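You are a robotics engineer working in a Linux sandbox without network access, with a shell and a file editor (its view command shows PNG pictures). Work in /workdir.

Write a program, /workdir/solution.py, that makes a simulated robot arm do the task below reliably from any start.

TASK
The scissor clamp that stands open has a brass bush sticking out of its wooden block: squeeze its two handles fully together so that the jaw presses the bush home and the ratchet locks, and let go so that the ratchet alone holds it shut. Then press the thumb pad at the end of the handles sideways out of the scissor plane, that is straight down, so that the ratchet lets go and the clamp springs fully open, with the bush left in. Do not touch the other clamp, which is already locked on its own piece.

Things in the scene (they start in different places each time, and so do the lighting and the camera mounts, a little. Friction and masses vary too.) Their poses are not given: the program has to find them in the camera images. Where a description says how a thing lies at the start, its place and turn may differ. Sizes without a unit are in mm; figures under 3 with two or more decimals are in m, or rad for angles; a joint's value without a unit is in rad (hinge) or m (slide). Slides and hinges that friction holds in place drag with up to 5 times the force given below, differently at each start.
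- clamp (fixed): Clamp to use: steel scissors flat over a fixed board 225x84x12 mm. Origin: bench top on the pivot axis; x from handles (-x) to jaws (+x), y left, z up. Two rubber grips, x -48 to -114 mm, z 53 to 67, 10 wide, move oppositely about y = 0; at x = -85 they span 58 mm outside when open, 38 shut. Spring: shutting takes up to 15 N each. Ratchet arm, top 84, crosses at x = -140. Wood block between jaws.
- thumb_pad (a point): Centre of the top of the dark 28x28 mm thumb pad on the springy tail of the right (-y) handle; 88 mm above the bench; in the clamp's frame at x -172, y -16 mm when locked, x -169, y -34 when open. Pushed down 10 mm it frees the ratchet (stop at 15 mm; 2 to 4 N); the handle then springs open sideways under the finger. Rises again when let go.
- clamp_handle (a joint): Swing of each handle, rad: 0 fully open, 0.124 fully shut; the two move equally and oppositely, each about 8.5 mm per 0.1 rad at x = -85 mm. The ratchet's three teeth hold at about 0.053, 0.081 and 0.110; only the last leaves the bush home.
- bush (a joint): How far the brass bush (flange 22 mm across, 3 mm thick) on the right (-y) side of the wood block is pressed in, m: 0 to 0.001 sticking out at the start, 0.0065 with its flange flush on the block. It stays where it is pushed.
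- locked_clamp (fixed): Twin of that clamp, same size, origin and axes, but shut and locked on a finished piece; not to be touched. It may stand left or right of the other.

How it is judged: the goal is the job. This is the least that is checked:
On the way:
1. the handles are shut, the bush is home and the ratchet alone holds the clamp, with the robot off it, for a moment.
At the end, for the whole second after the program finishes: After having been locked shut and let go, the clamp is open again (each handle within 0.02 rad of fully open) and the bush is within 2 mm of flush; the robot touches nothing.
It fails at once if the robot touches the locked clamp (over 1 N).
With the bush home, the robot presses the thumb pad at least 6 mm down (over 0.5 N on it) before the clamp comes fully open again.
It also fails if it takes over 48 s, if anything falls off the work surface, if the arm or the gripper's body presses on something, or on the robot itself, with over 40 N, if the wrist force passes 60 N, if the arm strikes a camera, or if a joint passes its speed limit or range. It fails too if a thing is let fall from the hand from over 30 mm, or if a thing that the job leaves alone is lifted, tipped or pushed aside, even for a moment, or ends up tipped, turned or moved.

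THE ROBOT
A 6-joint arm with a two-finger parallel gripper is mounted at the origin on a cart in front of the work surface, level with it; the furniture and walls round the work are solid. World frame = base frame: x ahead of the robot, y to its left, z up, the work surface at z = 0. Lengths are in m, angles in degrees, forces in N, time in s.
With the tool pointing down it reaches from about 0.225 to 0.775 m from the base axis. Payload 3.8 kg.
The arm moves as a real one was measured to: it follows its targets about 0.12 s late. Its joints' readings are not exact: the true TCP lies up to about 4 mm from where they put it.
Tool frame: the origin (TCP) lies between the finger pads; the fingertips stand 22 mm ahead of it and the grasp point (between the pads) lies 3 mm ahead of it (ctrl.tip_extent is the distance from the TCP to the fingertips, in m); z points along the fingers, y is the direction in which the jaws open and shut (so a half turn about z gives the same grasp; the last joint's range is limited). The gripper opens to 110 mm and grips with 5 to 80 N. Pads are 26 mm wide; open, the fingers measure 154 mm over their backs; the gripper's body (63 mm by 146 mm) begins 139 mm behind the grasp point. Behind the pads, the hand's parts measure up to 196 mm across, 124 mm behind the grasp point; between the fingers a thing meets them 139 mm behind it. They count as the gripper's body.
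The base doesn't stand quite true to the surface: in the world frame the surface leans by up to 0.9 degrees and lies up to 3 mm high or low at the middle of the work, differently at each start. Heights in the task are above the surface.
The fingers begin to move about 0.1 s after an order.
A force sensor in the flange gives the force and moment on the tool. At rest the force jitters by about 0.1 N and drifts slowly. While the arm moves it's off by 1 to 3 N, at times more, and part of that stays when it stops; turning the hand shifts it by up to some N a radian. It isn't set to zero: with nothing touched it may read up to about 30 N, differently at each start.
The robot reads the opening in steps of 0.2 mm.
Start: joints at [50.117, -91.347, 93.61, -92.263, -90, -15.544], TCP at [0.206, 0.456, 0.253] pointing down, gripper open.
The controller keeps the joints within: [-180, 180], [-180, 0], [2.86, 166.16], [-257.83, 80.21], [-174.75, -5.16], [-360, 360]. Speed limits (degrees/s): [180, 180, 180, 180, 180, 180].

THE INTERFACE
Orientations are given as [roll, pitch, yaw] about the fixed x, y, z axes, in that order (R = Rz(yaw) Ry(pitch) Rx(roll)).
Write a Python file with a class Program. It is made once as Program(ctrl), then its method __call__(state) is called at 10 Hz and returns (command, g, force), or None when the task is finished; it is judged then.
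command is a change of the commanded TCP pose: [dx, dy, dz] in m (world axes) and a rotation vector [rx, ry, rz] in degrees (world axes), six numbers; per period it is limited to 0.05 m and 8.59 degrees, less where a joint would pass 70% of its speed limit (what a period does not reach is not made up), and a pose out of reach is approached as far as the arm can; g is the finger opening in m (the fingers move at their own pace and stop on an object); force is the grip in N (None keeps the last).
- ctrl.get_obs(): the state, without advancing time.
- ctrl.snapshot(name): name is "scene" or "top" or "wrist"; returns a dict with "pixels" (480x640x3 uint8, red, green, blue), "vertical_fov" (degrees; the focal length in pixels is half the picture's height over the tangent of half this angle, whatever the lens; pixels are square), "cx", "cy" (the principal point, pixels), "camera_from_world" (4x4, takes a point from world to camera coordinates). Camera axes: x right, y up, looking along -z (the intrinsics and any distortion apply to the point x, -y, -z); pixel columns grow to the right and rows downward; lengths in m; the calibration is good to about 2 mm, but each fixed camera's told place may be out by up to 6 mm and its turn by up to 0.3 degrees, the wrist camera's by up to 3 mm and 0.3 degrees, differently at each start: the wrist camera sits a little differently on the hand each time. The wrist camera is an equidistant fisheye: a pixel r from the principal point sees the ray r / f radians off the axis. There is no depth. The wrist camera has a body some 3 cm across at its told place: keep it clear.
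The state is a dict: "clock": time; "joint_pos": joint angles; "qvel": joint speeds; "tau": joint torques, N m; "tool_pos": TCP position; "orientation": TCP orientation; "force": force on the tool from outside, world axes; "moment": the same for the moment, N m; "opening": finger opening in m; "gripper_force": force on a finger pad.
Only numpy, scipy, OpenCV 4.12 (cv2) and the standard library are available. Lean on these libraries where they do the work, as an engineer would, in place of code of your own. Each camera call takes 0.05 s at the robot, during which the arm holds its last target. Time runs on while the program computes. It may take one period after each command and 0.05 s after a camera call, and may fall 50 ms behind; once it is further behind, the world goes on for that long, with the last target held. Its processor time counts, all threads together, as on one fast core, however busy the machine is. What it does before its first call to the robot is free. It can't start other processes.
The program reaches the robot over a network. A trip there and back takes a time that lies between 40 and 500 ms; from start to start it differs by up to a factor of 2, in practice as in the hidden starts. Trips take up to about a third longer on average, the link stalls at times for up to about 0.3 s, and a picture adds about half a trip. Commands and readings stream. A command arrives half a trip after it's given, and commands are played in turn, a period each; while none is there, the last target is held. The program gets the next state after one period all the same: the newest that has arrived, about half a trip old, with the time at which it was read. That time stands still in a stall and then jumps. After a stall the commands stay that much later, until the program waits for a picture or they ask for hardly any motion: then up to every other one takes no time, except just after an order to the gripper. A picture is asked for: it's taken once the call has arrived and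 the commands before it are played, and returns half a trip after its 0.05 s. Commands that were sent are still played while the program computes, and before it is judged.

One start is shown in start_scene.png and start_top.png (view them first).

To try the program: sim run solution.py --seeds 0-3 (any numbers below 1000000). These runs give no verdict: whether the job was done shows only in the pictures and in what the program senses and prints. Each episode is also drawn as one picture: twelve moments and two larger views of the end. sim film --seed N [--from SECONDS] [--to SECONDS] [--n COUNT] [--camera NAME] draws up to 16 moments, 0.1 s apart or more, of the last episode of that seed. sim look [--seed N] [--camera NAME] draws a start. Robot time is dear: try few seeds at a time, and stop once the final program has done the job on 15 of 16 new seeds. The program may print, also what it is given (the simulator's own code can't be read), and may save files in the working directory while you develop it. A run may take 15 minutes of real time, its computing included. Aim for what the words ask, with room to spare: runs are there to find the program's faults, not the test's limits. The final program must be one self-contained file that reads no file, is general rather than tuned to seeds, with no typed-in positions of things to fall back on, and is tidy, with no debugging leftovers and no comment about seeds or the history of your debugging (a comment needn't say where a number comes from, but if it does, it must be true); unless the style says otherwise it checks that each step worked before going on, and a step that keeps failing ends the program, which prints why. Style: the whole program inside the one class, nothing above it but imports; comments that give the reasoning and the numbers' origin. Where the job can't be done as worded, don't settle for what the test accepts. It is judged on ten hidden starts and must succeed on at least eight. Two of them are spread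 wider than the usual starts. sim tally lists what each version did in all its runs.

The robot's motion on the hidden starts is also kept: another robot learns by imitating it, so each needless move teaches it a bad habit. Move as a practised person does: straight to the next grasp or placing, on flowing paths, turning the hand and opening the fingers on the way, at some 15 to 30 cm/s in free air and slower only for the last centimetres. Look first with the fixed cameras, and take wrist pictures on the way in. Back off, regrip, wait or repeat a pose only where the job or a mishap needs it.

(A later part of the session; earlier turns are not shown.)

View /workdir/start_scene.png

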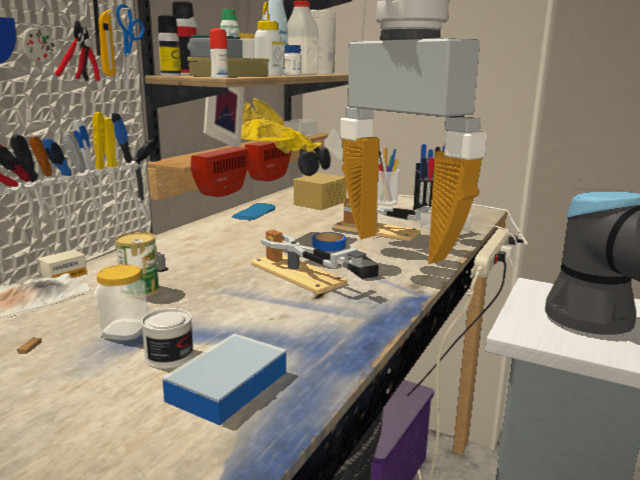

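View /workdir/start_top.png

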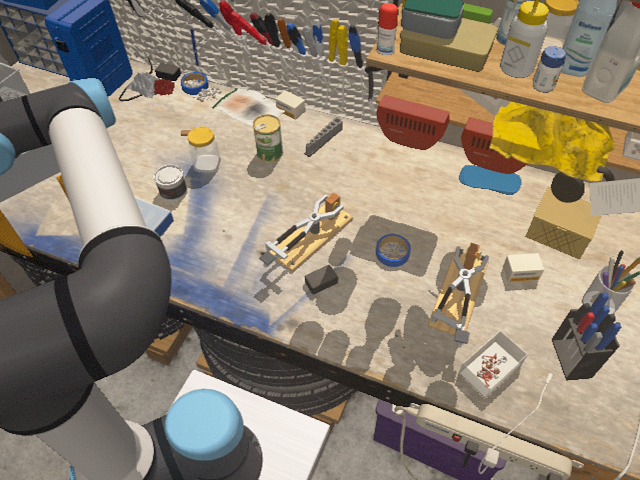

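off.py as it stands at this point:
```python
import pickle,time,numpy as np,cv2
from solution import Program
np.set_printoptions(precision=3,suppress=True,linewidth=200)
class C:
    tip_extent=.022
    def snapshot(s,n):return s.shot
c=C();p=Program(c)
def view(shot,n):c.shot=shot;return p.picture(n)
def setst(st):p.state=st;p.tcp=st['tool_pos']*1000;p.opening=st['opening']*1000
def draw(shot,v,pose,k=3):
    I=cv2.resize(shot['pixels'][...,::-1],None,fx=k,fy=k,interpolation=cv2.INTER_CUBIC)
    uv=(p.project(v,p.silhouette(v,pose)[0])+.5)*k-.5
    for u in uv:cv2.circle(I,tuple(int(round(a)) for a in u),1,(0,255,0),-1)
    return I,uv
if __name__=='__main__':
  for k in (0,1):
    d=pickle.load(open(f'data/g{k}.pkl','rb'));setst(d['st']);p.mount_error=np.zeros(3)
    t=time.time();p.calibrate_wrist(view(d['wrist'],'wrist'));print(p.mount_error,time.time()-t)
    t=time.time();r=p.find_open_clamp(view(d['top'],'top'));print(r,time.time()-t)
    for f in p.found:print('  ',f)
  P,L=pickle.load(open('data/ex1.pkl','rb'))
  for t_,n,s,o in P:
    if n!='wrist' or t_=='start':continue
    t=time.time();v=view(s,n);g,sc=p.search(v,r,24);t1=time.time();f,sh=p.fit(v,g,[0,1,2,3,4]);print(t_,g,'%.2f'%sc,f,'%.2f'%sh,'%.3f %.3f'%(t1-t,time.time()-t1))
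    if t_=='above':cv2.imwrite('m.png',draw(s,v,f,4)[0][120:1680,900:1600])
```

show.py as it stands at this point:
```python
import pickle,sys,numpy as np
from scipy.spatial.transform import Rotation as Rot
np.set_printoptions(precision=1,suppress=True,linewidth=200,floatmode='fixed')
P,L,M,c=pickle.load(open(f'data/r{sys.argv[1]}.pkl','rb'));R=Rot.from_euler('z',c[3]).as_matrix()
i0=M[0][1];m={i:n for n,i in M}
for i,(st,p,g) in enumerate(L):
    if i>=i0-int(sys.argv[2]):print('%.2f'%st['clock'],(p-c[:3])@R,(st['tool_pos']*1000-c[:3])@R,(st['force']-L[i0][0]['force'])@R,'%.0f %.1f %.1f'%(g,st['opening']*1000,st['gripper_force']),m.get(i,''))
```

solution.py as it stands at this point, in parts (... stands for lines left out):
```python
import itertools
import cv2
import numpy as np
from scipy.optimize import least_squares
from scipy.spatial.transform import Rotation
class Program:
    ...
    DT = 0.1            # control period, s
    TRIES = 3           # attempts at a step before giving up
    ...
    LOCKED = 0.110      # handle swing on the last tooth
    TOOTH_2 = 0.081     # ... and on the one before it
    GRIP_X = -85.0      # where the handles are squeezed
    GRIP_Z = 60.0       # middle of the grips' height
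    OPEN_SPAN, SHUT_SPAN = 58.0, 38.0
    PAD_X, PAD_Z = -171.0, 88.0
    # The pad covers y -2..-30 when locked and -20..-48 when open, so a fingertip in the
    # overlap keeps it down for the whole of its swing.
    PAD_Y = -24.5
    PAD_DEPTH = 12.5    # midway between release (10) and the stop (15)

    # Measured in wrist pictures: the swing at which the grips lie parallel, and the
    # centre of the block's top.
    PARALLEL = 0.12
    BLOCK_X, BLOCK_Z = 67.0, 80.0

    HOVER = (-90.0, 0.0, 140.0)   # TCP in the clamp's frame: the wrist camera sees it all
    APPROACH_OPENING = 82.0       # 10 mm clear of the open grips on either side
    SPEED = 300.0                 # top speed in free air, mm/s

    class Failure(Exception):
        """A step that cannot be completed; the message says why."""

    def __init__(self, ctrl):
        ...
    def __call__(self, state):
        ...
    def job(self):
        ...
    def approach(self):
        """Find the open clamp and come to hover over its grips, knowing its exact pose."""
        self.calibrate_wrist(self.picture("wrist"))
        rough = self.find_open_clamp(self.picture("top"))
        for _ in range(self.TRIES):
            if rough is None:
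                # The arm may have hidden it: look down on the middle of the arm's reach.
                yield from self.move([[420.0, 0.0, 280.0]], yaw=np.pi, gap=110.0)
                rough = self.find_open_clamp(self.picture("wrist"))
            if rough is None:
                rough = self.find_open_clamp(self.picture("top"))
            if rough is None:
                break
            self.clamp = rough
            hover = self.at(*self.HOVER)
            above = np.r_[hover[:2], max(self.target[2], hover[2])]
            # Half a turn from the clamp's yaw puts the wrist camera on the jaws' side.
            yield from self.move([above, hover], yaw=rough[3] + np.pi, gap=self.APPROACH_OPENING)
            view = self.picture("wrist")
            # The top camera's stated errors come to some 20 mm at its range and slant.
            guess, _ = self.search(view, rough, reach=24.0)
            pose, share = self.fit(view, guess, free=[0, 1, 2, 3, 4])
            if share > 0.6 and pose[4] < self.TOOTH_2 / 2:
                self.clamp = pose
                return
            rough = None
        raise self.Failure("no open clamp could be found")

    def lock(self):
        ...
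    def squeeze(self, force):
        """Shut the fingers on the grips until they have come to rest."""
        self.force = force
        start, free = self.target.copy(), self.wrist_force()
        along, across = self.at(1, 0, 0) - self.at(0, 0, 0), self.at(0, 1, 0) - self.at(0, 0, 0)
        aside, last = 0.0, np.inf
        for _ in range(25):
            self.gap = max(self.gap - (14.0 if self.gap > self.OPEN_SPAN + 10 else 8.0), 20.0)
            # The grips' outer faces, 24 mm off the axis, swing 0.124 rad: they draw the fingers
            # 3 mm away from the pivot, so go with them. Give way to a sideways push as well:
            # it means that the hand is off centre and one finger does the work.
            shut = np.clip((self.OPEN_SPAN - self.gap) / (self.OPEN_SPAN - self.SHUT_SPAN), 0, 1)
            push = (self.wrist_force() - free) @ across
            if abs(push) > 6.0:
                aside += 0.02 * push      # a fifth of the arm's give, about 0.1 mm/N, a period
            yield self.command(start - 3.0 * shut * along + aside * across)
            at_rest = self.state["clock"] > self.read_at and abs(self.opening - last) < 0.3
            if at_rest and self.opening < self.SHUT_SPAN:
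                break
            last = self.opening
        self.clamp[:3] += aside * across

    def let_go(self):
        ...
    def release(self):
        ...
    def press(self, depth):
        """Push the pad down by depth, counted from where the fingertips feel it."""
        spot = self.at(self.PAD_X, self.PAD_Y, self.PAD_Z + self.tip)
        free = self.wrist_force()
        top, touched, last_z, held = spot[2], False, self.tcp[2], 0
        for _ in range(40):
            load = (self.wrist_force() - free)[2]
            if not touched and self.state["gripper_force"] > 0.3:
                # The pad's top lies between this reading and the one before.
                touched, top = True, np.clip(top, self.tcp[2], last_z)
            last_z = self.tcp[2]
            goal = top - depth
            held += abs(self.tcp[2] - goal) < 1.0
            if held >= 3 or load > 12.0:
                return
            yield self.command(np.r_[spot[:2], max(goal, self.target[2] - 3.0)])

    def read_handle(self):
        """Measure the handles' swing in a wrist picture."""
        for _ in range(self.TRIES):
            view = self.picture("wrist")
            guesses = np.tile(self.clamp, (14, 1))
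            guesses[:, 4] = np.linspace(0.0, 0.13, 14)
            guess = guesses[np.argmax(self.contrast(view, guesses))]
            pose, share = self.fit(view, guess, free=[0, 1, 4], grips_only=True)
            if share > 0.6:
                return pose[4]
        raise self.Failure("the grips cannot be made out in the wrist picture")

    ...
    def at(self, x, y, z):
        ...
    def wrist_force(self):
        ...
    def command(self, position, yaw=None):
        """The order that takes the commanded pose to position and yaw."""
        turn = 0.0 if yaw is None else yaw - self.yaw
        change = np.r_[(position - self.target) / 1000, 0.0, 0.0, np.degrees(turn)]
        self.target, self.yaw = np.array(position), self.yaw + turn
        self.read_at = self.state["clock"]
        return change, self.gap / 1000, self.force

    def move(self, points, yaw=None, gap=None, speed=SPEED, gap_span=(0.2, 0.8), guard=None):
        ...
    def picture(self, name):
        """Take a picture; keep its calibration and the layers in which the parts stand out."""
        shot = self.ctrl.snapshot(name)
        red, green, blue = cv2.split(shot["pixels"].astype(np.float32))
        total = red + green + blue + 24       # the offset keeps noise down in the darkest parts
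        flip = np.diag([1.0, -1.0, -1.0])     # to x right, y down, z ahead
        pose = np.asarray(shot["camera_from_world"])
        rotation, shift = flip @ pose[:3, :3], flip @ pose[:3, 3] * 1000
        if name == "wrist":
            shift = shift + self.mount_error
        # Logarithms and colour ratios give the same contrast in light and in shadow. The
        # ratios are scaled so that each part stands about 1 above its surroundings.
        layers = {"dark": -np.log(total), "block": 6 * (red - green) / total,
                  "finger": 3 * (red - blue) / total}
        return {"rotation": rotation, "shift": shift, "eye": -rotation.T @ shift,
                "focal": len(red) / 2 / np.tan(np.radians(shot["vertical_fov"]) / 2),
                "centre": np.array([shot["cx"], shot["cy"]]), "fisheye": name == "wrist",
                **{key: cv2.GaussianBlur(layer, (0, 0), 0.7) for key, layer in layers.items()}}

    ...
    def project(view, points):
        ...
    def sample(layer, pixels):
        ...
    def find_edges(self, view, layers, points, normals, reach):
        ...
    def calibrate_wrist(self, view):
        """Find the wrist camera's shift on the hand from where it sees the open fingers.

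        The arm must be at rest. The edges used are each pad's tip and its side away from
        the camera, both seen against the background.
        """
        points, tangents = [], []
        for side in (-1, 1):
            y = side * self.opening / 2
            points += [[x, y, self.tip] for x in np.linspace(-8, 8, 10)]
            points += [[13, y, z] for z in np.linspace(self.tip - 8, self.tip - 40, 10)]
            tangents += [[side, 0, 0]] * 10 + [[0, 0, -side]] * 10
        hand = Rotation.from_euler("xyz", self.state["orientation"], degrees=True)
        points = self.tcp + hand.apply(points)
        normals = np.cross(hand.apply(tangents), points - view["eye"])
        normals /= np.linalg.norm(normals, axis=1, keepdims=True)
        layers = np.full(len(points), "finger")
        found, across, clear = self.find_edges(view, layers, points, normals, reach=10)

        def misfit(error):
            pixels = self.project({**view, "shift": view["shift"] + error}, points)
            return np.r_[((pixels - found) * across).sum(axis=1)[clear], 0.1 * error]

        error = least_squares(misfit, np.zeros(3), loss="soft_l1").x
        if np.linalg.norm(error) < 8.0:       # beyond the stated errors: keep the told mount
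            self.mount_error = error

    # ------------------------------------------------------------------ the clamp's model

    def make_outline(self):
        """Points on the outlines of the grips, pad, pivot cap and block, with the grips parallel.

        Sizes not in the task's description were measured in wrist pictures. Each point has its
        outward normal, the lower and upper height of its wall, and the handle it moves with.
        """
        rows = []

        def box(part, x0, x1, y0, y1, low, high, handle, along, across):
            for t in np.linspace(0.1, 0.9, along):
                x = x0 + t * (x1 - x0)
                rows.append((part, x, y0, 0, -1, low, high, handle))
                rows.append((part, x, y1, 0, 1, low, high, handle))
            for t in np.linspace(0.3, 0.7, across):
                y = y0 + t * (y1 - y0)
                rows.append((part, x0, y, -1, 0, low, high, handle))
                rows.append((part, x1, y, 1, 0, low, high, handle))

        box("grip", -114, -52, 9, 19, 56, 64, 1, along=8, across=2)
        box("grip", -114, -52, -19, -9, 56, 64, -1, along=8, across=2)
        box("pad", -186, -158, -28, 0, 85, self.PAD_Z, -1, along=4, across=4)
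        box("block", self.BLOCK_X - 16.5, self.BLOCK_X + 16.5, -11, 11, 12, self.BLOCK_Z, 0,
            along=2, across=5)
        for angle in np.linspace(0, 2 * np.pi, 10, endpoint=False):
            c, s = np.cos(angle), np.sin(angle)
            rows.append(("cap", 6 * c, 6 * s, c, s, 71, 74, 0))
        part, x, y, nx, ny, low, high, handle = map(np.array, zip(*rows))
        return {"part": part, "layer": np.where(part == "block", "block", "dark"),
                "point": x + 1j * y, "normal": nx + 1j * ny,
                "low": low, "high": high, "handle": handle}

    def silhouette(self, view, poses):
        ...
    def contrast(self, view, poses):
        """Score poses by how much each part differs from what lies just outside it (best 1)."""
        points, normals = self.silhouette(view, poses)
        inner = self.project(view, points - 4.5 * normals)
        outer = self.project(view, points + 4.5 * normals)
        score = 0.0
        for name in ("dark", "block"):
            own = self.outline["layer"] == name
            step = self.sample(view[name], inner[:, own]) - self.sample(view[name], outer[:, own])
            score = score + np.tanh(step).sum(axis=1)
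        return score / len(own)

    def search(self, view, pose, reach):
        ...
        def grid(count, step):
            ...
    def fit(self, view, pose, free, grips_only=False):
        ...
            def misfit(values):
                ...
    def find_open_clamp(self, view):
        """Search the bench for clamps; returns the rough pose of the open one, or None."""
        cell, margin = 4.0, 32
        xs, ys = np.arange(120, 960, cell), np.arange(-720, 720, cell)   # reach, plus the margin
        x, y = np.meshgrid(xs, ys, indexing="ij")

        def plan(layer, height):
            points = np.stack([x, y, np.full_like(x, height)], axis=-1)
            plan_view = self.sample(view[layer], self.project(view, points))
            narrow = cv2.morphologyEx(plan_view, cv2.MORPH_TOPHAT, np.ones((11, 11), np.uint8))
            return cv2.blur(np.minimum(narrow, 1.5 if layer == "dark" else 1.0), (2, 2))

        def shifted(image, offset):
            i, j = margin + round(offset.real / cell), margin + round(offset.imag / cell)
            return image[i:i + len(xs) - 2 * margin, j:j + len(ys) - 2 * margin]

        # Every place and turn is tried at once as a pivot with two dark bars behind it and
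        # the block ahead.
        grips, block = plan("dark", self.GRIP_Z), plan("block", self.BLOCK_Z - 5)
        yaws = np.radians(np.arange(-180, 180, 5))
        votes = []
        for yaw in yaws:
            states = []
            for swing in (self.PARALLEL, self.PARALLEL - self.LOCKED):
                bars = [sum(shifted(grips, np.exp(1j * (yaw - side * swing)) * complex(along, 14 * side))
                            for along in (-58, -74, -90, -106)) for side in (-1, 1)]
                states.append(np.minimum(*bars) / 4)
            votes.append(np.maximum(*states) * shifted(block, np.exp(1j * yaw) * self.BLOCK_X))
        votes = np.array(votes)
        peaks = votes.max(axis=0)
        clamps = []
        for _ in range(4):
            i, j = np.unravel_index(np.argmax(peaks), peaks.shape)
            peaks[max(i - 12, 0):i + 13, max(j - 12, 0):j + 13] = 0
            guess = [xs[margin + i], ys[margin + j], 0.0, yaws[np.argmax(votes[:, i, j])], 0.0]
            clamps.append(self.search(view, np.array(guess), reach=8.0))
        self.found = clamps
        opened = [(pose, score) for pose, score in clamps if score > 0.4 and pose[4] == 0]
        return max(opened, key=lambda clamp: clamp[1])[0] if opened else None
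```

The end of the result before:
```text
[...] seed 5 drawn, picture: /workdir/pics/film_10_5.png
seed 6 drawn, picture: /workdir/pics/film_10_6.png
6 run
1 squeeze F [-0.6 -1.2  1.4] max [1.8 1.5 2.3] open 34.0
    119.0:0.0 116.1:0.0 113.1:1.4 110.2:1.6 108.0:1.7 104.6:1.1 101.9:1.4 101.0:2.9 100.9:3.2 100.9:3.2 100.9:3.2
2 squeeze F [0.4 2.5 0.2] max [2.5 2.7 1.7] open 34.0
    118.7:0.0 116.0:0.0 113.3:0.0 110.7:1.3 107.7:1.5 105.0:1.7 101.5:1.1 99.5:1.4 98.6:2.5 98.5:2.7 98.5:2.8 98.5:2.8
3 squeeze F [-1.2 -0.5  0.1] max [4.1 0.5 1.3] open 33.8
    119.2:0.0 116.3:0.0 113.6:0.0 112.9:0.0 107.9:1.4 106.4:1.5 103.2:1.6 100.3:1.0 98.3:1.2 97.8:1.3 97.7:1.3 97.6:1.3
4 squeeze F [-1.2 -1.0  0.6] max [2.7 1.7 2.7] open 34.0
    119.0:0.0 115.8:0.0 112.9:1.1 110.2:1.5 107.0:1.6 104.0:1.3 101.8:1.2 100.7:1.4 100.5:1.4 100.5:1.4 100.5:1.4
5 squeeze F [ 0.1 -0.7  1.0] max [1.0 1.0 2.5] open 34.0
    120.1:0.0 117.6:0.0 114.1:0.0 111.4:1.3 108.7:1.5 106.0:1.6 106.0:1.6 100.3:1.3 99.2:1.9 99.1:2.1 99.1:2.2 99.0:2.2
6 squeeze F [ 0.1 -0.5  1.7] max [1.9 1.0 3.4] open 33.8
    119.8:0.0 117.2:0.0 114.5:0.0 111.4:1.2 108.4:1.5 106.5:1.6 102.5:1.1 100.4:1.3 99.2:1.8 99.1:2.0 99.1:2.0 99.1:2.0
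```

```bash
cd /workdir; cat > off4.py <<'E'
from off import *
O=[]
for key in ('20090570','21125603','20017817','20882944'):
    P,L,M,cl=pickle.load(open(f'data/r{key}.pkl','rb'))
    setst(P[0][2]);p.mount_error=np.zeros(3);p.calibrate_wrist(view(P[0][1],'wrist'))
    s=P[2][1];v=view(s,'wrist');I,uv=draw(s,v,cl,3);O.append(np.clip(I[60:1300,720:1120]*1.3,0,255).astype(np.uint8))
cv2.imwrite('m.png',np.hstack(O))
E
python3 off4.py; mkdir -p looks; time (for s in $(seq 100 159); do f=$(sim look --seed $s --camera top | cut -d' ' -f2); mv $f looks/$s.png; done); ls looks | wc -l
```

View /workdir/m.png

```text
60

real	4m20.573s
user	0m2.449s
sys	0m0.872s
```

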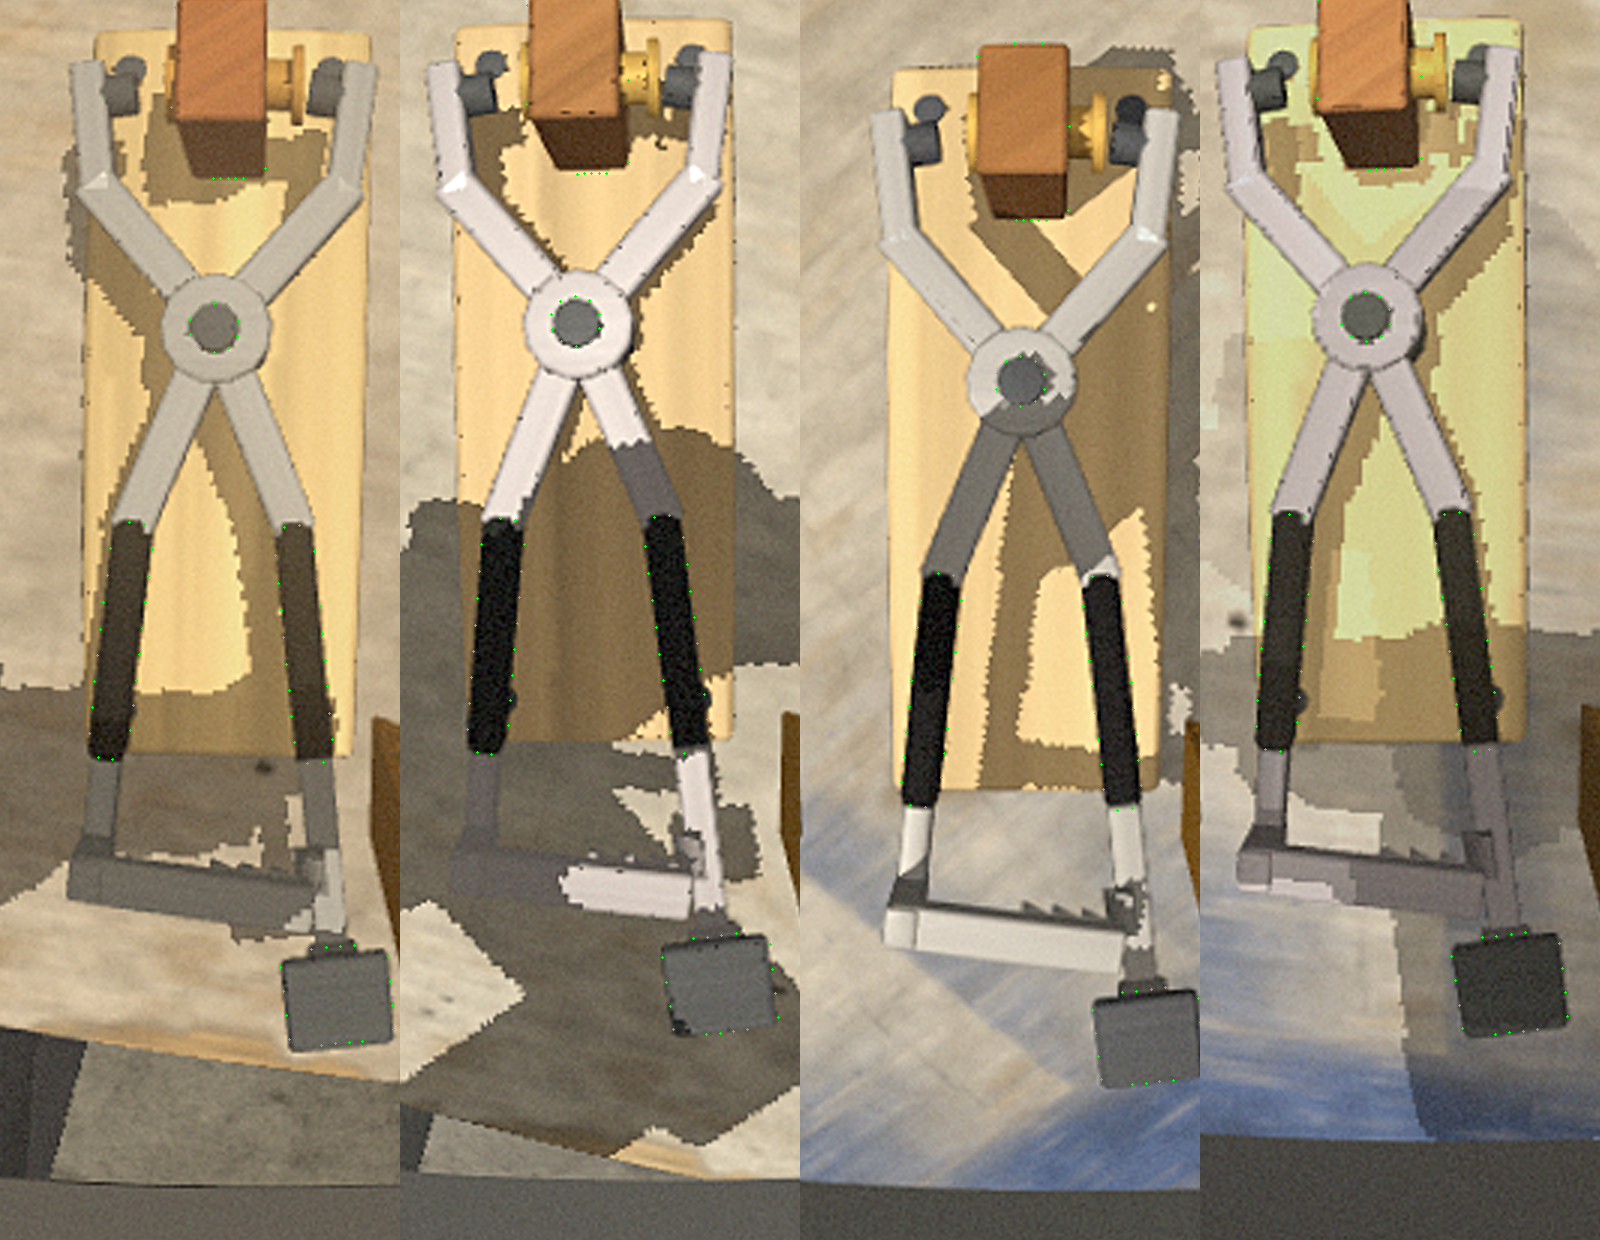

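```bash
cd /workdir; cat > off5.py <<'E'
from off import *
import glob,os
ref=pickle.load(open('data/g0.pkl','rb'))['top']
sift=cv2.SIFT_create();kr,dr=sift.detectAndCompute(ref['pixels'],None)
T=[];res=[]
for f in sorted(glob.glob('looks/*.png')):
    I=cv2.imread(f)[...,::-1].copy();k,d=sift.detectAndCompute(I,None)
    m=[a for a,b in cv2.BFMatcher().knnMatch(d,dr,k=2) if a.distance<.75*b.distance]
    H,_=cv2.findHomography(np.float32([k[a.queryIdx].pt for a in m]),np.float32([kr[a.trainIdx].pt for a in m]),cv2.RANSAC,3)
    s={**ref,'pixels':cv2.warpPerspective(I,H,(640,480),flags=cv2.INTER_CUBIC)};v=view(s,'top');r=p.find_open_clamp(v)
    F=sorted(p.found,key=lambda c:-c[1]);o=[]
    for pose,sc in F[:2]:
        o.append('(%4.0f %4.0f %4.0f %s %.2f)'%(pose[0],pose[1],np.degrees(pose[3]),'O' if pose[4]==0 else 'L',sc))
    print(os.path.basename(f),*o,'%.2f'%F[2][1],'' if r is not None and F[0][0][4]!=F[1][0][4] else '<<<<')
E
python3 off5.py
```

```text
100.png ( 554  205   -7 O 0.46) ( 596  -64   14 L 0.37) 0.14 
101.png ( 649   72  -12 L 0.62) ( 553 -270  -27 O 0.61) 0.15 
102.png ( 562  266   -9 O 0.53) ( 556 -150   12 L 0.44) 0.17 
103.png ( 561   80    5 L 0.58) ( 596 -215   13 O 0.57) 0.16 
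104.png ( 596  172  -22 O 0.63) ( 597 -135   -2 L 0.52) 0.15 
105.png ( 664 -192   10 L 0.55) ( 575  160   -1 O 0.54) 0.17 
106.png ( 662  191  -18 L 0.64) ( 643 -169  -11 O 0.51) 0.17 
107.png ( 630   82  -22 O 0.67) ( 589 -172   37 L 0.61) 0.23 
108.png ( 556  209   -4 O 0.56) ( 539 -282   -4 L 0.49) 0.16 
109.png ( 572  139   -1 L 0.61) ( 594 -313   -0 O 0.56) 0.29 
110.png ( 579 -128   17 O 0.54) ( 605  262   33 L 0.52) 0.17 
111.png ( 585  241   -7 O 0.63) ( 579 -322  -12 L 0.61) 0.15 
112.png ( 586   96  -15 O 0.61) ( 552 -276   -4 L 0.59) 0.18 
113.png ( 582 -243  -23 L 0.52) ( 586  187    9 O 0.47) 0.16 
114.png ( 634  116  -12 L 0.64) ( 620 -191   13 O 0.52) 0.21 
115.png ( 565  243   -3 L 0.65) ( 498 -269   -6 O 0.54) 0.29 
116.png ( 554  261   19 O 0.47) ( 557 -204  -26 L 0.46) 0.17 
117.png ( 522 -259    6 L 0.65) ( 550  260   21 O 0.54) 0.13 
118.png ( 519 -270  -12 O 0.57) ( 557  342   19 L 0.57) 0.22 
119.png ( 680  121  -27 O 0.66) ( 647 -295   -8 L 0.52) 0.14 
120.png ( 593   75    4 O 0.59) ( 577 -261   -5 L 0.57) 0.20 
121.png ( 557  222   -9 O 0.53) ( 528  -98  -12 L 0.50) 0.10 
122.png ( 620 -216  -24 L 0.45) ( 615  192  -11 O 0.44) 0.12 
123.png ( 641  136  -24 L 0.66) ( 562 -297  -42 O 0.63) 0.16 
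124.png ( 683  125  -20 L 0.68) ( 638 -166   25 O 0.54) 0.16 
125.png ( 608   92  -11 O 0.50) ( 504  -77   21 L 0.47) 0.13 
126.png ( 645  -75   38 L 0.58) ( 530  290   16 O 0.55) 0.18 
127.png ( 593  266   22 O 0.50) ( 663 -166   31 L 0.47) 0.14 
128.png ( 536 -202   -4 O 0.55) ( 523  297   41 L 0.49) 0.15 
129.png ( 568   52  -16 L 0.58) ( 580 -205   11 O 0.57) 0.17 
130.png ( 569   92   -6 L 0.63) ( 610 -176  -18 O 0.57) 0.16 
131.png ( 527  285  -14 O 0.62) ( 638 -185  -11 L 0.53) 0.16 
132.png ( 560 -195    2 O 0.63) ( 625  269   17 L 0.53) 0.17 
133.png ( 611 -248   17 L 0.61) ( 551  260   19 O 0.48) 0.16 
134.png ( 655  242   27 L 0.51) ( 587  -93   -1 O 0.44) 0.26 
135.png ( 515 -218  -17 L 0.55) ( 630  171   15 O 0.41) 0.15 
136.png ( 616 -148    7 L 0.49) ( 611  158   14 O 0.43) 0.27 
137.png ( 605  142    7 O 0.56) ( 624  -48   18 L 0.53) 0.20 
138.png ( 579  180   14 O 0.39) ( 572  -88   -3 L 0.38) 0.12 <<<<
139.png ( 509  286  -22 O 0.54) ( 605 -271   -9 L 0.54) 0.16 
140.png ( 654   92  -22 O 0.62) ( 660 -198    9 L 0.51) 0.18 
141.png ( 653  287  -17 L 0.64) ( 653  -58  -13 O 0.60) 0.16 
142.png ( 691  138  -12 L 0.54) ( 577 -164   -3 O 0.45) 0.20 
143.png ( 571  201   22 O 0.44) ( 538 -176    4 L 0.42) 0.10 
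144.png ( 571 -129    4 O 0.46) ( 626  143    9 L 0.45) 0.14 
145.png ( 639   95  -24 O 0.65) ( 618 -226   -4 L 0.57) 0.19 
146.png ( 589   91  -18 O 0.46) ( 600 -584  -20 L 0.24) 0.18 
147.png ( 586  217   -4 L 0.65) ( 536 -237  -20 O 0.62) 0.15 
148.png ( 535  279  -11 L 0.62) ( 514 -138   19 O 0.49) 0.15 
149.png ( 562  268    3 O 0.59) ( 534 -270   -1 L 0.53) 0.26 
150.png ( 545  305  -11 O 0.67) ( 607 -140   -2 L 0.59) 0.17 
151.png ( 555 -118   28 O 0.46) ( 586  295   24 L 0.45) 0.12 
152.png ( 629  239  -16 L 0.74) ( 558 -210  -21 O 0.64) 0.17 
153.png ( 637  150    4 O 0.47) ( 587 -117   19 L 0.46) 0.12 
154.png ( 640  206  -19 O 0.63) ( 564 -155   13 L 0.61) 0.14 
155.png ( 580  149   -3 O 0.59) ( 576 -229   19 L 0.56) 0.17 
156.png ( 537  126   -7 L 0.63) ( 567 -208    0 O 0.57) 0.14 
157.png ( 596  263   16 L 0.59) ( 629  -87   -9 O 0.55) 0.17 
158.png ( 590 -147    4 O 0.40) ( 688  137   13 L 0.35) 0.15 
159.png ( 683  184   -9 L 0.64) ( 556 -257  -35 O 0.58) 0.14
```

```bash
cd /workdir; python3 -c "
import cv2,numpy as np
I=[cv2.resize(cv2.imread(f'looks/{n}.png')[140:380,160:520],None,fx=2,fy=2,interpolation=cv2.INTER_CUBIC) for n in (138,146,158,100,135,118)]
cv2.imwrite('m.png',np.vstack([np.hstack(I[i:i+2]) for i in range(0,6,2)]))"
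```

View /workdir/m.png

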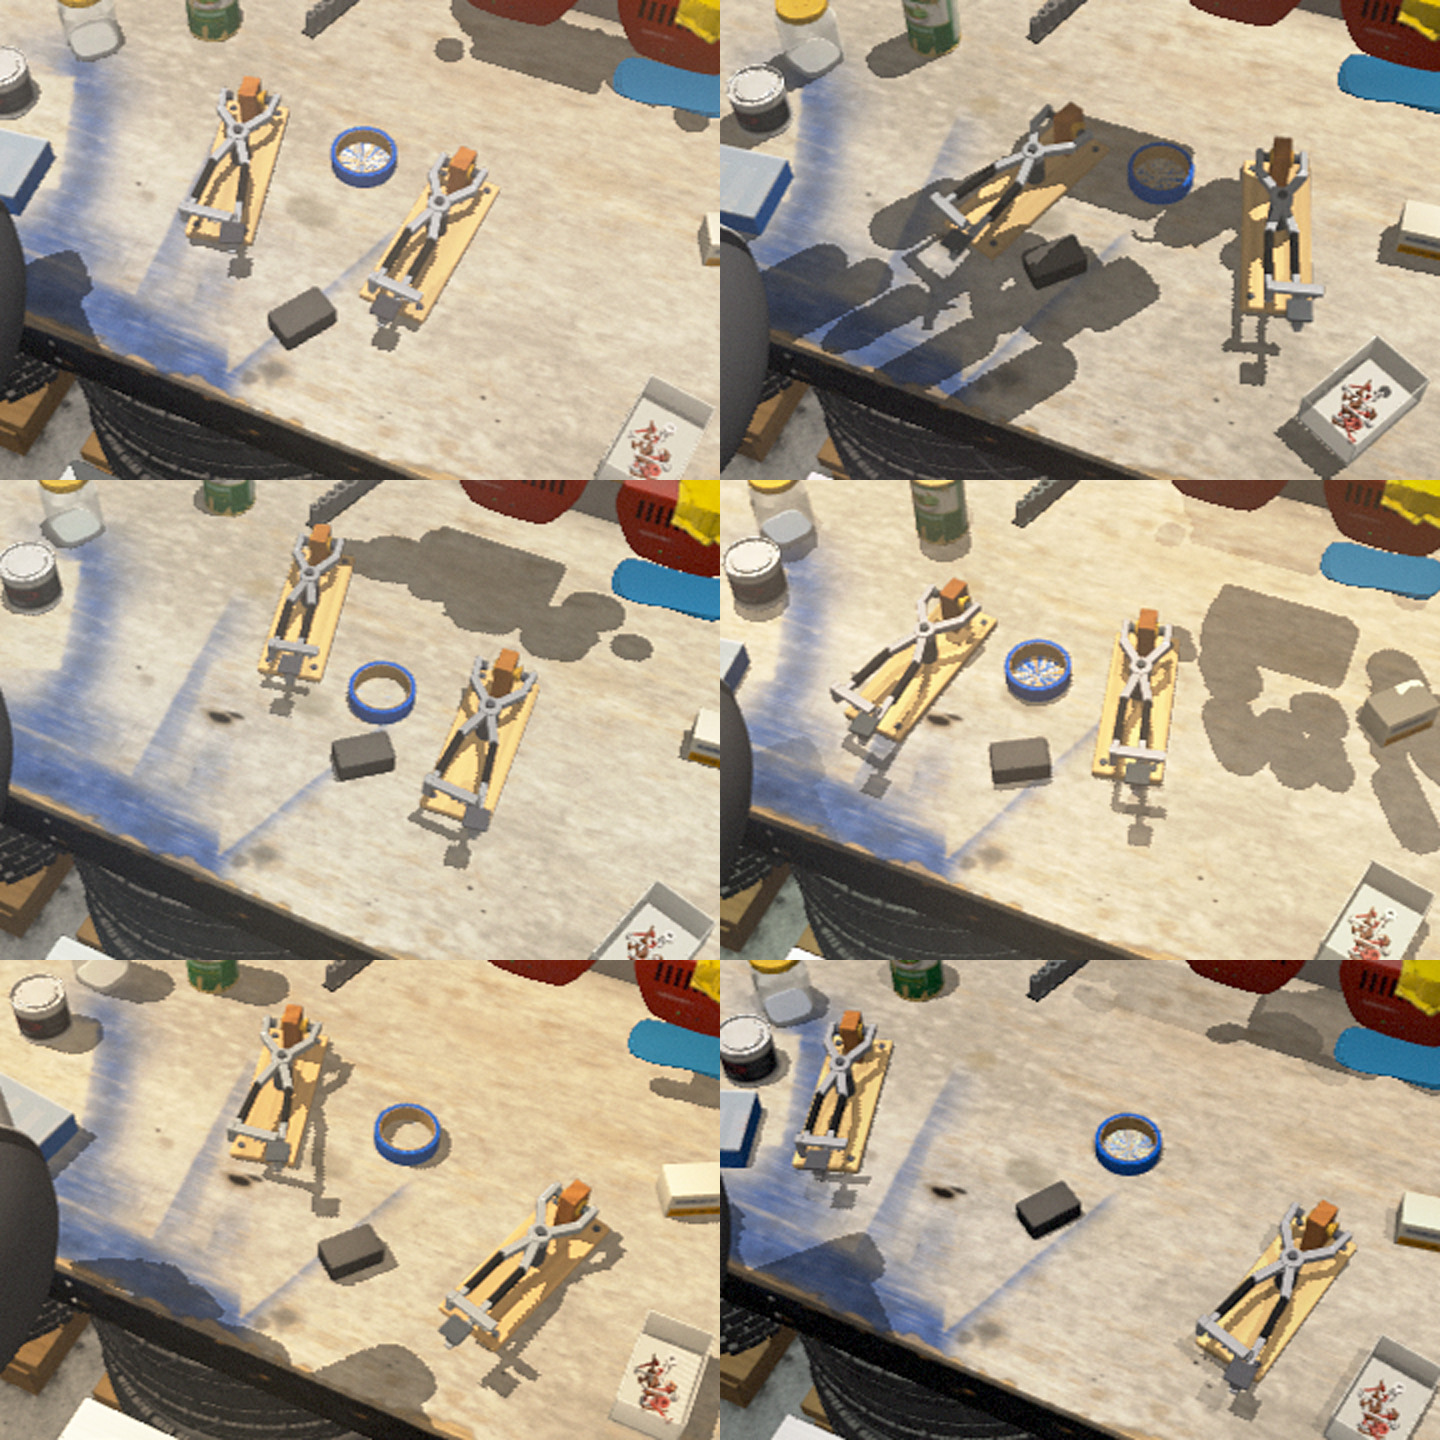

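```bash
cd /workdir; cat > off6.py <<'E'
import pickle,glob,os,numpy as np,cv2,time
from multiprocessing import Pool
ref=pickle.load(open('data/g0.pkl','rb'))['top']
if not os.path.exists('warp.pkl'):
  sift=cv2.SIFT_create();kr,dr=sift.detectAndCompute(ref['pixels'],None);W={}
  for f in sorted(glob.glob('looks/*.png')):
    I=cv2.imread(f)[...,::-1].copy();k,d=sift.detectAndCompute(I,None)
    m=[a for a,b in cv2.BFMatcher().knnMatch(d,dr,k=2) if a.distance<.75*b.distance]
    H,_=cv2.findHomography(np.float32([k[a.queryIdx].pt for a in m]),np.float32([kr[a.trainIdx].pt for a in m]),cv2.RANSAC,3)
    W[f]=cv2.warpPerspective(I,H,(640,480),flags=cv2.INTER_CUBIC)
  pickle.dump(W,open('warp.pkl','wb'))
W=pickle.load(open('warp.pkl','rb'))
src=open('solution.py').read().replace('for _ in range(4):','for _ in range(8):')
steel=('''        for angle in np.linspace''','''        for angle in np.linspace''')
V={'base':[], 'red':[('-np.log(total)','-np.log(red + 8)')],'red2':[('-np.log(total)','-np.log(red + 8)'),('np.tanh(step)','np.tanh(2*step)')],
'red2c':[('-np.log(total)','-np.log(red + 8)'),('np.tanh(step)','np.tanh(2*step)'),('1.5 if layer == "dark" else 1.0','1.0 if layer == "dark" else 0.8')],
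'red3c':[('-np.log(total)','-np.log(red + 8)'),('np.tanh(step)','np.tanh(3*step-.6)'),('1.5 if layer == "dark" else 1.0','1.0 if layer == "dark" else 0.8')]}
for n,rep in V.items():
    s=src
    for a,b in rep: assert a in s;s=s.replace(a,b)
    g={};exec(s,g)
    class C:
        tip_extent=.022
        def snapshot(s,n):return s.shot
    c=C();p=g['Program'](c);A=[];t=time.time()
    for f,I in W.items():
        c.shot={**ref,'pixels':I};p.find_open_clamp(p.picture('top'));F=sorted(enumerate(p.found),key=lambda c:-c[1][1])
        far=[x for x in F[2:] if min(np.hypot(*(x[1][0][:2]-y[1][0][:2])) for y in F[:2])>40]
        A.append((F[1][1][1],far[0][1][1],max(F[0][0],F[1][0]),F[0][1][0][4]!=F[1][1][0][4]))
    A=np.array(A);print(n,np.sort(A[:,0])[:4].round(2),np.sort(A[:,1])[-4:].round(2),np.sort(A[:,2])[-6:],A[:,3].sum(),(time.time()-t)/60)
E
OMP_NUM_THREADS=1 python3 off6.py
```

```text
base [0.29 0.35 0.37 0.38] [0.29 0.29 0.29 0.29] [2. 2. 2. 3. 3. 4.] 60.0 0.104647425810496
red [0.35 0.39 0.4  0.41] [0.38 0.38 0.38 0.39] [1. 2. 2. 3. 3. 4.] 59.0 0.10838816165924073
red2 [0.43 0.58 0.6  0.64] [0.48 0.48 0.49 0.5 ] [1. 2. 2. 3. 3. 4.] 59.0 0.11222832202911377
red2c [0.58 0.6  0.64 0.65] [0.48 0.49 0.49 0.5 ] [1. 1. 1. 1. 1. 2.] 60.0 0.09662278493245442
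red3c [0.39 0.44 0.51 0.51] [0.27 0.27 0.28 0.29] [1. 1. 1. 1. 1. 2.] 60.0 0.08630909125010172
```

```bash
cd /workdir; python3 - <<'E'
s=open('off6.py').read()
a=s.index("V={");b=s.index("for n,rep")
s=s[:a]+'''cap=('1.5 if layer == "dark" else 1.0','0.8')
V={'t3':[('np.tanh(step)','np.tanh(3*step-.6)'),cap],'t4':[('np.tanh(step)','np.tanh(4*step-.8)'),cap],'t45':[('np.tanh(step)','np.tanh(4*step-1)'),cap],'r4':[('-np.log(total)','-np.log(red + 8)'),('np.tanh(step)','np.tanh(4*step-.8)'),cap]}
'''+s[b:]
open('off6.py','w').write(s)
E
OMP_NUM_THREADS=1 python3 off6.py
```

```text
t3 [0.33 0.4  0.44 0.45] [0.14 0.14 0.14 0.15] [1. 1. 1. 1. 1. 1.] 60.0 0.09286955992380778
t4 [0.35 0.44 0.46 0.49] [0.13 0.13 0.14 0.14] [1. 1. 1. 1. 1. 1.] 60.0 0.11540768543879192
t45 [0.26 0.36 0.39 0.41] [0.06 0.06 0.06 0.06] [1. 1. 1. 1. 1. 1.] 60.0 0.09993909200032552
r4 [0.42 0.47 0.53 0.54] [0.25 0.25 0.26 0.26] [1. 1. 1. 1. 1. 2.] 60.0 0.12263271808624268
```

```bash
cd /workdir; python3 - <<'E'
s=open('solution.py').read()
def R(a,b):
    global s
    assert s.count(a)==1,a
    s=s.replace(a,b)
R('''            score = score + np.tanh(step).sum(axis=1)''','''            # Saturating early lets a part dulled by glare count; a step under 0.2 counts against.
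            score = score + np.tanh(4 * (step - 0.2)).sum(axis=1)''')
R('np.minimum(narrow, 1.5 if layer == "dark" else 1.0)','np.minimum(narrow, 0.8)')
R('''            narrow = cv2.morph''','''            # Keep what is under 44 mm across, capped so that strong clutter cannot outvote.
            narrow = cv2.morph''')
R('for _ in range(4):','for _ in range(5):')
R('        self.found = clamps\n','        # In top pictures clamps scored 0.35 or more and clutter under 0.15.\n')
R('score > 0.4 and','score > 0.22 and')
R('HOVER = (-90.0, 0.0, 140.0)','HOVER = (-83.0, 0.0, 145.0)')
R('if share > 0.6 and pose[4]','if share > 0.5 and pose[4]')
R('            if share > 0.6:\n','            if share > 0.5:\n')
R('''    PAD_DEPTH = 12.5    # midway between release (10) and the stop (15)
''','''    PAD_DEPTH = 12.0    # between release (10) and the stop (15)
''')
R('''    # Measured in wrist pictures: the swing''','''    # Measured by touch: the fingertips meet the pad this much higher than the pictures put it.
    PAD_FELT = 2.5
    # Measured in wrist pictures: the swing''')
a=s.index('        spot = self.at(self.PAD_X');b=s.index('    def read_handle')
s=s[:a]+'''        spot = self.at(self.PAD_X, self.PAD_Y, self.PAD_Z + self.PAD_FELT + self.tip)
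        free = self.wrist_force()
        top, touched, last_z, held = spot[2], False, self.tcp[2], 0
        for _ in range(40):
            # The finger's own sensor feels the pad's 2 to 4 N more clearly than the flange's.
            if not touched and self.state["gripper_force"] > 0.3 and self.tcp[2] < top + 6:
                # The pad's top lies between this reading and the one before.
                touched, top = True, np.clip(top, self.tcp[2], max(last_z, self.tcp[2]))
            last_z = self.tcp[2]
            goal = top - depth
            held += self.tcp[2] < goal + 1.5
            on_stop = (self.wrist_force() - free)[2] > 12.0
            if held >= 2 or on_stop:
                return
            # At 30 mm/s the touch is reported before the command has reached the stop.
            yield self.command(np.r_[spot[:2], max(goal, self.target[2] - 3.0)])

'''+s[b:]
R('''        Sizes not in the task's description were measured in wrist pictures. Each point has its
        outward normal, the lower and upper height of its wall, and the handle it moves with.''',
'''        The sizes are those of the task's description or, where that is silent or the parts are
        rounded or hidden, as measured in wrist pictures. Each point has its outward normal, the
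        lower and upper height of its wall, and the handle it moves with (left 1, right -1).''')
R('''                bars = [sum(shifted(grips, np.exp(1j * (yaw - side * swing)) * complex(along, 14 * side))
                            for along in (-58, -74, -90, -106)) for side in (-1, 1)]
''','''                bars = []
                for side in (-1, 1):
                    turn = np.exp(1j * (yaw - side * swing))
                    bars.append(sum(shifted(grips, turn * complex(along, 14 * side))
                                    for along in (-58, -74, -90, -106)))
''')
R('''            self.gap = max(self.gap - (14.0''','''            # Briskly up to the grips, then at 80 mm/s.
            self.gap = max(self.gap - (14.0''')
R('''            at_rest = self.state["clock"] > self.read_at and abs(self.opening - last) < 0.3
''','''            # A stalled link repeats the last reading, which is not the fingers at rest.
            at_rest = self.state["clock"] > read_at and abs(self.opening - last) < 0.3
''')
R('''            last = self.opening
''','''            last, read_at = self.opening, self.state["clock"]
''')
R('aside, last = 0.0, np.inf','aside, last, read_at = 0.0, np.inf, self.state["clock"]')
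R('        self.read_at = self.state["clock"]\n','')
open('solution.py','w').write(s)
E
cat > fault.py <<'E'

B2=Program
class Program(B2):
    n=[0,0,0]
    def find_open_clamp(s,v):
        s.n[0]+=1
        return None if s.n[0]==1 else super().find_open_clamp(v)
    def squeeze(s,f):
        s.n[1]+=1
        yield from super().squeeze(8. if s.n[1]==1 else f)
    def press(s,d):
        s.n[2]+=1
        yield from super().press(5. if s.n[2]==1 else d)
E
cat solution.py tail.py fault.py > devf.py; sim run devf.py --seeds 146 | tee out.txt;  python3 show.py $(grep -o 'key [0-9]*' out.txt | cut -c5-) 0 | awk 'NR%2'
```

```text
seed 146: ran (19.21 s)
  peaks (forces smoothed over 0.04 s; joint_speed as a share of its limit): {'wrist_N': 15.14, 'joint_speed': 0.29}
  printed:
    rough [599.0, 90.0, 0.0, -0.329, 0.0] mount [2.2 1.4 1.5]
    t=4.0 fit [598.251, 94.785, -2.786, -0.318, -0.0] 0.94
    t=8.9 fit [600.188, 93.509, -2.786, -0.318, 0.001] 0.90
    The ratchet is not on its last tooth (handles at 0.001 rad).
    t=12.9 fit [600.113, 93.5, -2.786, -0.318, 0.11] 0.93
    t=14.8 fit [600.747, 93.427, -2.786, -0.318, 0.11] 0.95
    The clamp has not opened (handles at 0.110 rad).
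    t=17.6 fit [600.851, 93.383, -2.786, -0.318, 0.001] 0.95
    Done: the clamp was locked, and is open again.
    key 19122849
seed 146 drawn, picture: /workdir/pics/film_11_146.png
1 run
5.25 [-85.0   0.0  63.0] [-84.9  -0.1  73.6] [0.0 0.0 0.0] 68 82.1 0.0 sq
5.45 [-85.9   0.0  63.0] [-85.1  -0.1  63.7] [ 0.3 -0.8  0.6] 52 82.1 0.0 
5.65 [-88.0   0.0  63.0] [-85.0   0.0  63.0] [ 0.3 -0.8  0.5] 36 64.0 0.0 
5.86 [-88.0   0.0  63.0] [-86.2   0.1  63.1] [ 5.9  0.3 -2.5] 20 53.8 8.2 
6.05 [-88.0   0.0  63.0] [-86.7   0.1  63.3] [13.0  1.8 -6.7] 20 53.8 8.5 
6.25 [-88.0   0.0  63.0] [-86.7   0.0  63.3] [13.1  1.7 -6.8] 20 53.8 8.6 
6.46 [-88.0   0.0  63.0] [-86.7   0.0  63.3] [13.4  2.0 -6.8] 20 53.8 8.6 
6.65 [-88.0   0.0  63.0] [-86.7   0.0  63.3] [13.3  1.9 -6.7] 20 53.8 8.6 
6.85 [-88.0   0.0  63.0] [-86.7   0.0  63.4] [13.1  1.9 -6.7] 20 53.8 8.6 
7.05 [-88.0   0.0  63.0] [-86.8   0.0  63.3] [13.5  1.8 -6.7] 20 53.8 8.6 
7.25 [-88.0   0.0  63.0] [-86.7   0.0  63.3] [13.2  2.0 -6.7] 20 53.8 8.6 
7.45 [-88.0   0.0  63.0] [-86.7   0.0  63.3] [13.4  1.8 -6.8] 20 53.8 8.6 
7.64 [-88.0   0.0  63.0] [-86.7   0.0  63.3] [13.1  1.7 -6.8] 20 53.8 8.6 
7.84 [-88.0  -0.0  63.7] [-86.7   0.0  63.3] [13.4  1.7 -6.8] 68 53.8 8.6 
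8.05 [-88.5  -0.3  83.0] [-87.1  -0.0  63.3] [2.5 0.3 0.6] 68 58.5 1.2 
8.24 [-101.7   -3.8  117.6] [-88.1  -0.1  65.4] [-0.2 -0.7 -0.5] 68 67.8 0.0 
8.46 [-135.4  -13.1  130.8] [-90.2  -0.8  89.2] [ 1.5 -0.3 -1.2] 28 68.0 0.0 
8.65 [-165.1  -22.5  124.4] [-106.1   -5.0  119.0] [ 1.1 -0.8 -0.0] 0 63.3 0.0 
8.83 [-171.0  -24.5  122.0] [-136.2  -13.4  129.5] [0.4 0.8 0.4] 0 29.8 0.0 
9.33 [-166.0  -22.8  124.1] [-171.0  -24.5  122.0] [-0.0 -0.6 -0.2] 11 0.4 0.0 
9.53 [-140.9  -14.8  131.2] [-170.6  -24.4  122.2] [-0.4 -0.8 -0.2] 61 1.0 0.0 
9.73 [-109.3   -6.0  132.9] [-159.8  -20.7  126.2] [-1.5 -1.3  0.4] 82 22.8 0.0 
9.93 [-87.4  -0.6 112.3] [-133.2  -12.6  132.2] [-0.1 -1.3  0.0] 82 69.5 0.0 
10.13 [-85.1  -0.0  80.1] [-102.6   -4.3  129.4] [ 0.7 -0.9  1.1] 82 81.9 0.0 
10.33 [-85.0  -0.0  63.6] [-87.0  -0.5 104.3] [-0.1 -0.3  0.7] 82 82.1 0.0 
10.53 [-85.0   0.0  63.0] [-85.2  -0.1  75.3] [ 0.8 -0.9 -0.6] 68 82.1 0.0 sq
10.72 [-85.9   0.0  63.0] [-85.2  -0.1  64.1] [-0.1 -0.9  0.3] 52 82.1 0.0 
10.91 [-88.0   0.0  63.0] [-85.1  -0.0  63.0] [ 0.2 -0.6  0.4] 36 65.5 0.0 
11.13 [-88.0   0.0  63.0] [-86.8   0.1  62.9] [-2.4 -0.4  2.2] 20 47.3 8.4 
11.32 [-88.0   0.0  63.0] [-88.1   0.2  63.0] [-2.6  1.7  2.1] 20 33.2 44.3 
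11.53 [-88.0   0.0  63.0] [-88.2   0.2  63.0] [-0.9  0.9  1.0] 68 33.2 44.0 
11.72 [-88.0   0.0  63.0] [-88.1   0.1  63.0] [2.3 0.4 0.7] 68 40.3 0.6 
11.93 [-87.9  -0.0  69.7] [-88.0   0.0  63.0] [ 0.2 -0.6  0.4] 68 67.5 0.0 
12.12 [-92.4  -1.4 101.1] [-88.1  -0.0  63.3] [-0.0 -0.5 -0.1] 68 68.0 0.0 
12.33 [-117.2   -7.9  128.0] [-88.4  -0.2  75.6] [ 0.2 -0.6  0.1] 50 68.0 0.0 
12.53 [-153.0  -18.5  128.3] [-96.0  -2.3 106.0] [1.0 0.0 0.6] 7 68.0 0.0 
12.72 [-170.4  -24.3  122.3] [-121.6   -9.2  127.5] [ 1.5 -0.2  1.2] 0 46.6 0.0 
12.92 [-171.0  -24.5  119.0] [-153.5  -18.7  127.5] [ 0.2 -0.3  0.3] 0 7.6 0.0 pr
13.38 [-171.0  -24.5  113.0] [-171.0  -24.5  122.0] [ 0.1 -0.7  0.2] 0 0.4 0.0 
13.61 [-171.0  -24.5  107.5] [-171.0  -24.5  117.8] [ 0.2 -0.4  0.8] 0 0.4 0.0 
13.81 [-171.0  -24.5  107.5] [-171.0  -24.5  111.9] [ 0.0 -0.9  1.7] 0 0.4 0.5 
14.01 [-171.0  -24.5  107.5] [-171.1  -24.5  107.9] [-1.4 -1.1  3.3] 0 0.4 1.4 
14.20 [-171.0  -24.5  111.2] [-171.0  -24.4  107.6] [-1.4 -0.8  3.1] 0 0.4 1.5 
14.41 [-171.0  -24.5  128.9] [-171.1  -24.5  107.8] [-1.3 -0.7  2.4] 0 0.4 1.0 
14.60 [-171.0  -24.5  139.6] [-171.1  -24.5  114.0] [-1.0 -0.6 -0.2] 0 0.4 0.0 
14.80 [-171.0  -24.5  139.7] [-170.9  -24.5  130.8] [ 0.3 -0.2  0.7] 0 0.4 0.0 
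15.28 [-171.0  -24.5  132.5] [-171.0  -24.5  140.0] [ 0.2 -0.6  0.3] 0 0.4 0.0 
15.48 [-171.0  -24.5  120.5] [-171.0  -24.5  138.1] [ 0.2 -0.5  0.5] 0 0.4 0.0 
15.68 [-171.0  -24.5  118.0] [-170.9  -24.5  129.0] [-0.4 -0.2  0.3] 0 0.4 0.0 
15.88 [-171.0  -24.5  112.0] [-171.1  -24.5  119.6] [-0.6 -0.8  0.3] 0 0.4 0.0 
16.08 [-171.0  -24.5  106.0] [-171.0  -24.5  116.4] [-0.1 -1.0  0.6] 0 0.4 0.0 
16.25 [-171.0  -24.5  100.0] [-171.0  -24.5  111.6] [ 0.1 -0.6 -0.0] 0 0.4 0.0 
16.48 [-171.0  -24.5   98.1] [-171.0  -24.5  104.7] [-1.7 -1.5  3.1] 0 0.4 1.6 
16.67 [-171.0  -24.5   98.1] [-171.0  -24.4   99.7] [-1.2 -0.8  2.5] 0 0.4 1.3 
16.88 [-171.0  -24.5   98.6] [-171.0  -24.4   98.3] [-1.4 -1.2  5.4] 0 0.4 2.3 pr_end
17.08 [-171.0  -24.5  112.4] [-171.0  -24.4   98.3] [-1.6 -1.4  4.9] 0 0.4 2.3 
17.27 [-171.0  -24.5  135.2] [-171.0  -24.5  100.9] [ 0.6 -0.5  1.6] 0 0.4 1.0 
17.48 [-171.0  -24.5  140.0] [-171.0  -24.5  118.0] [ 1.1 -0.9 -0.7] 0 0.4 0.0
```

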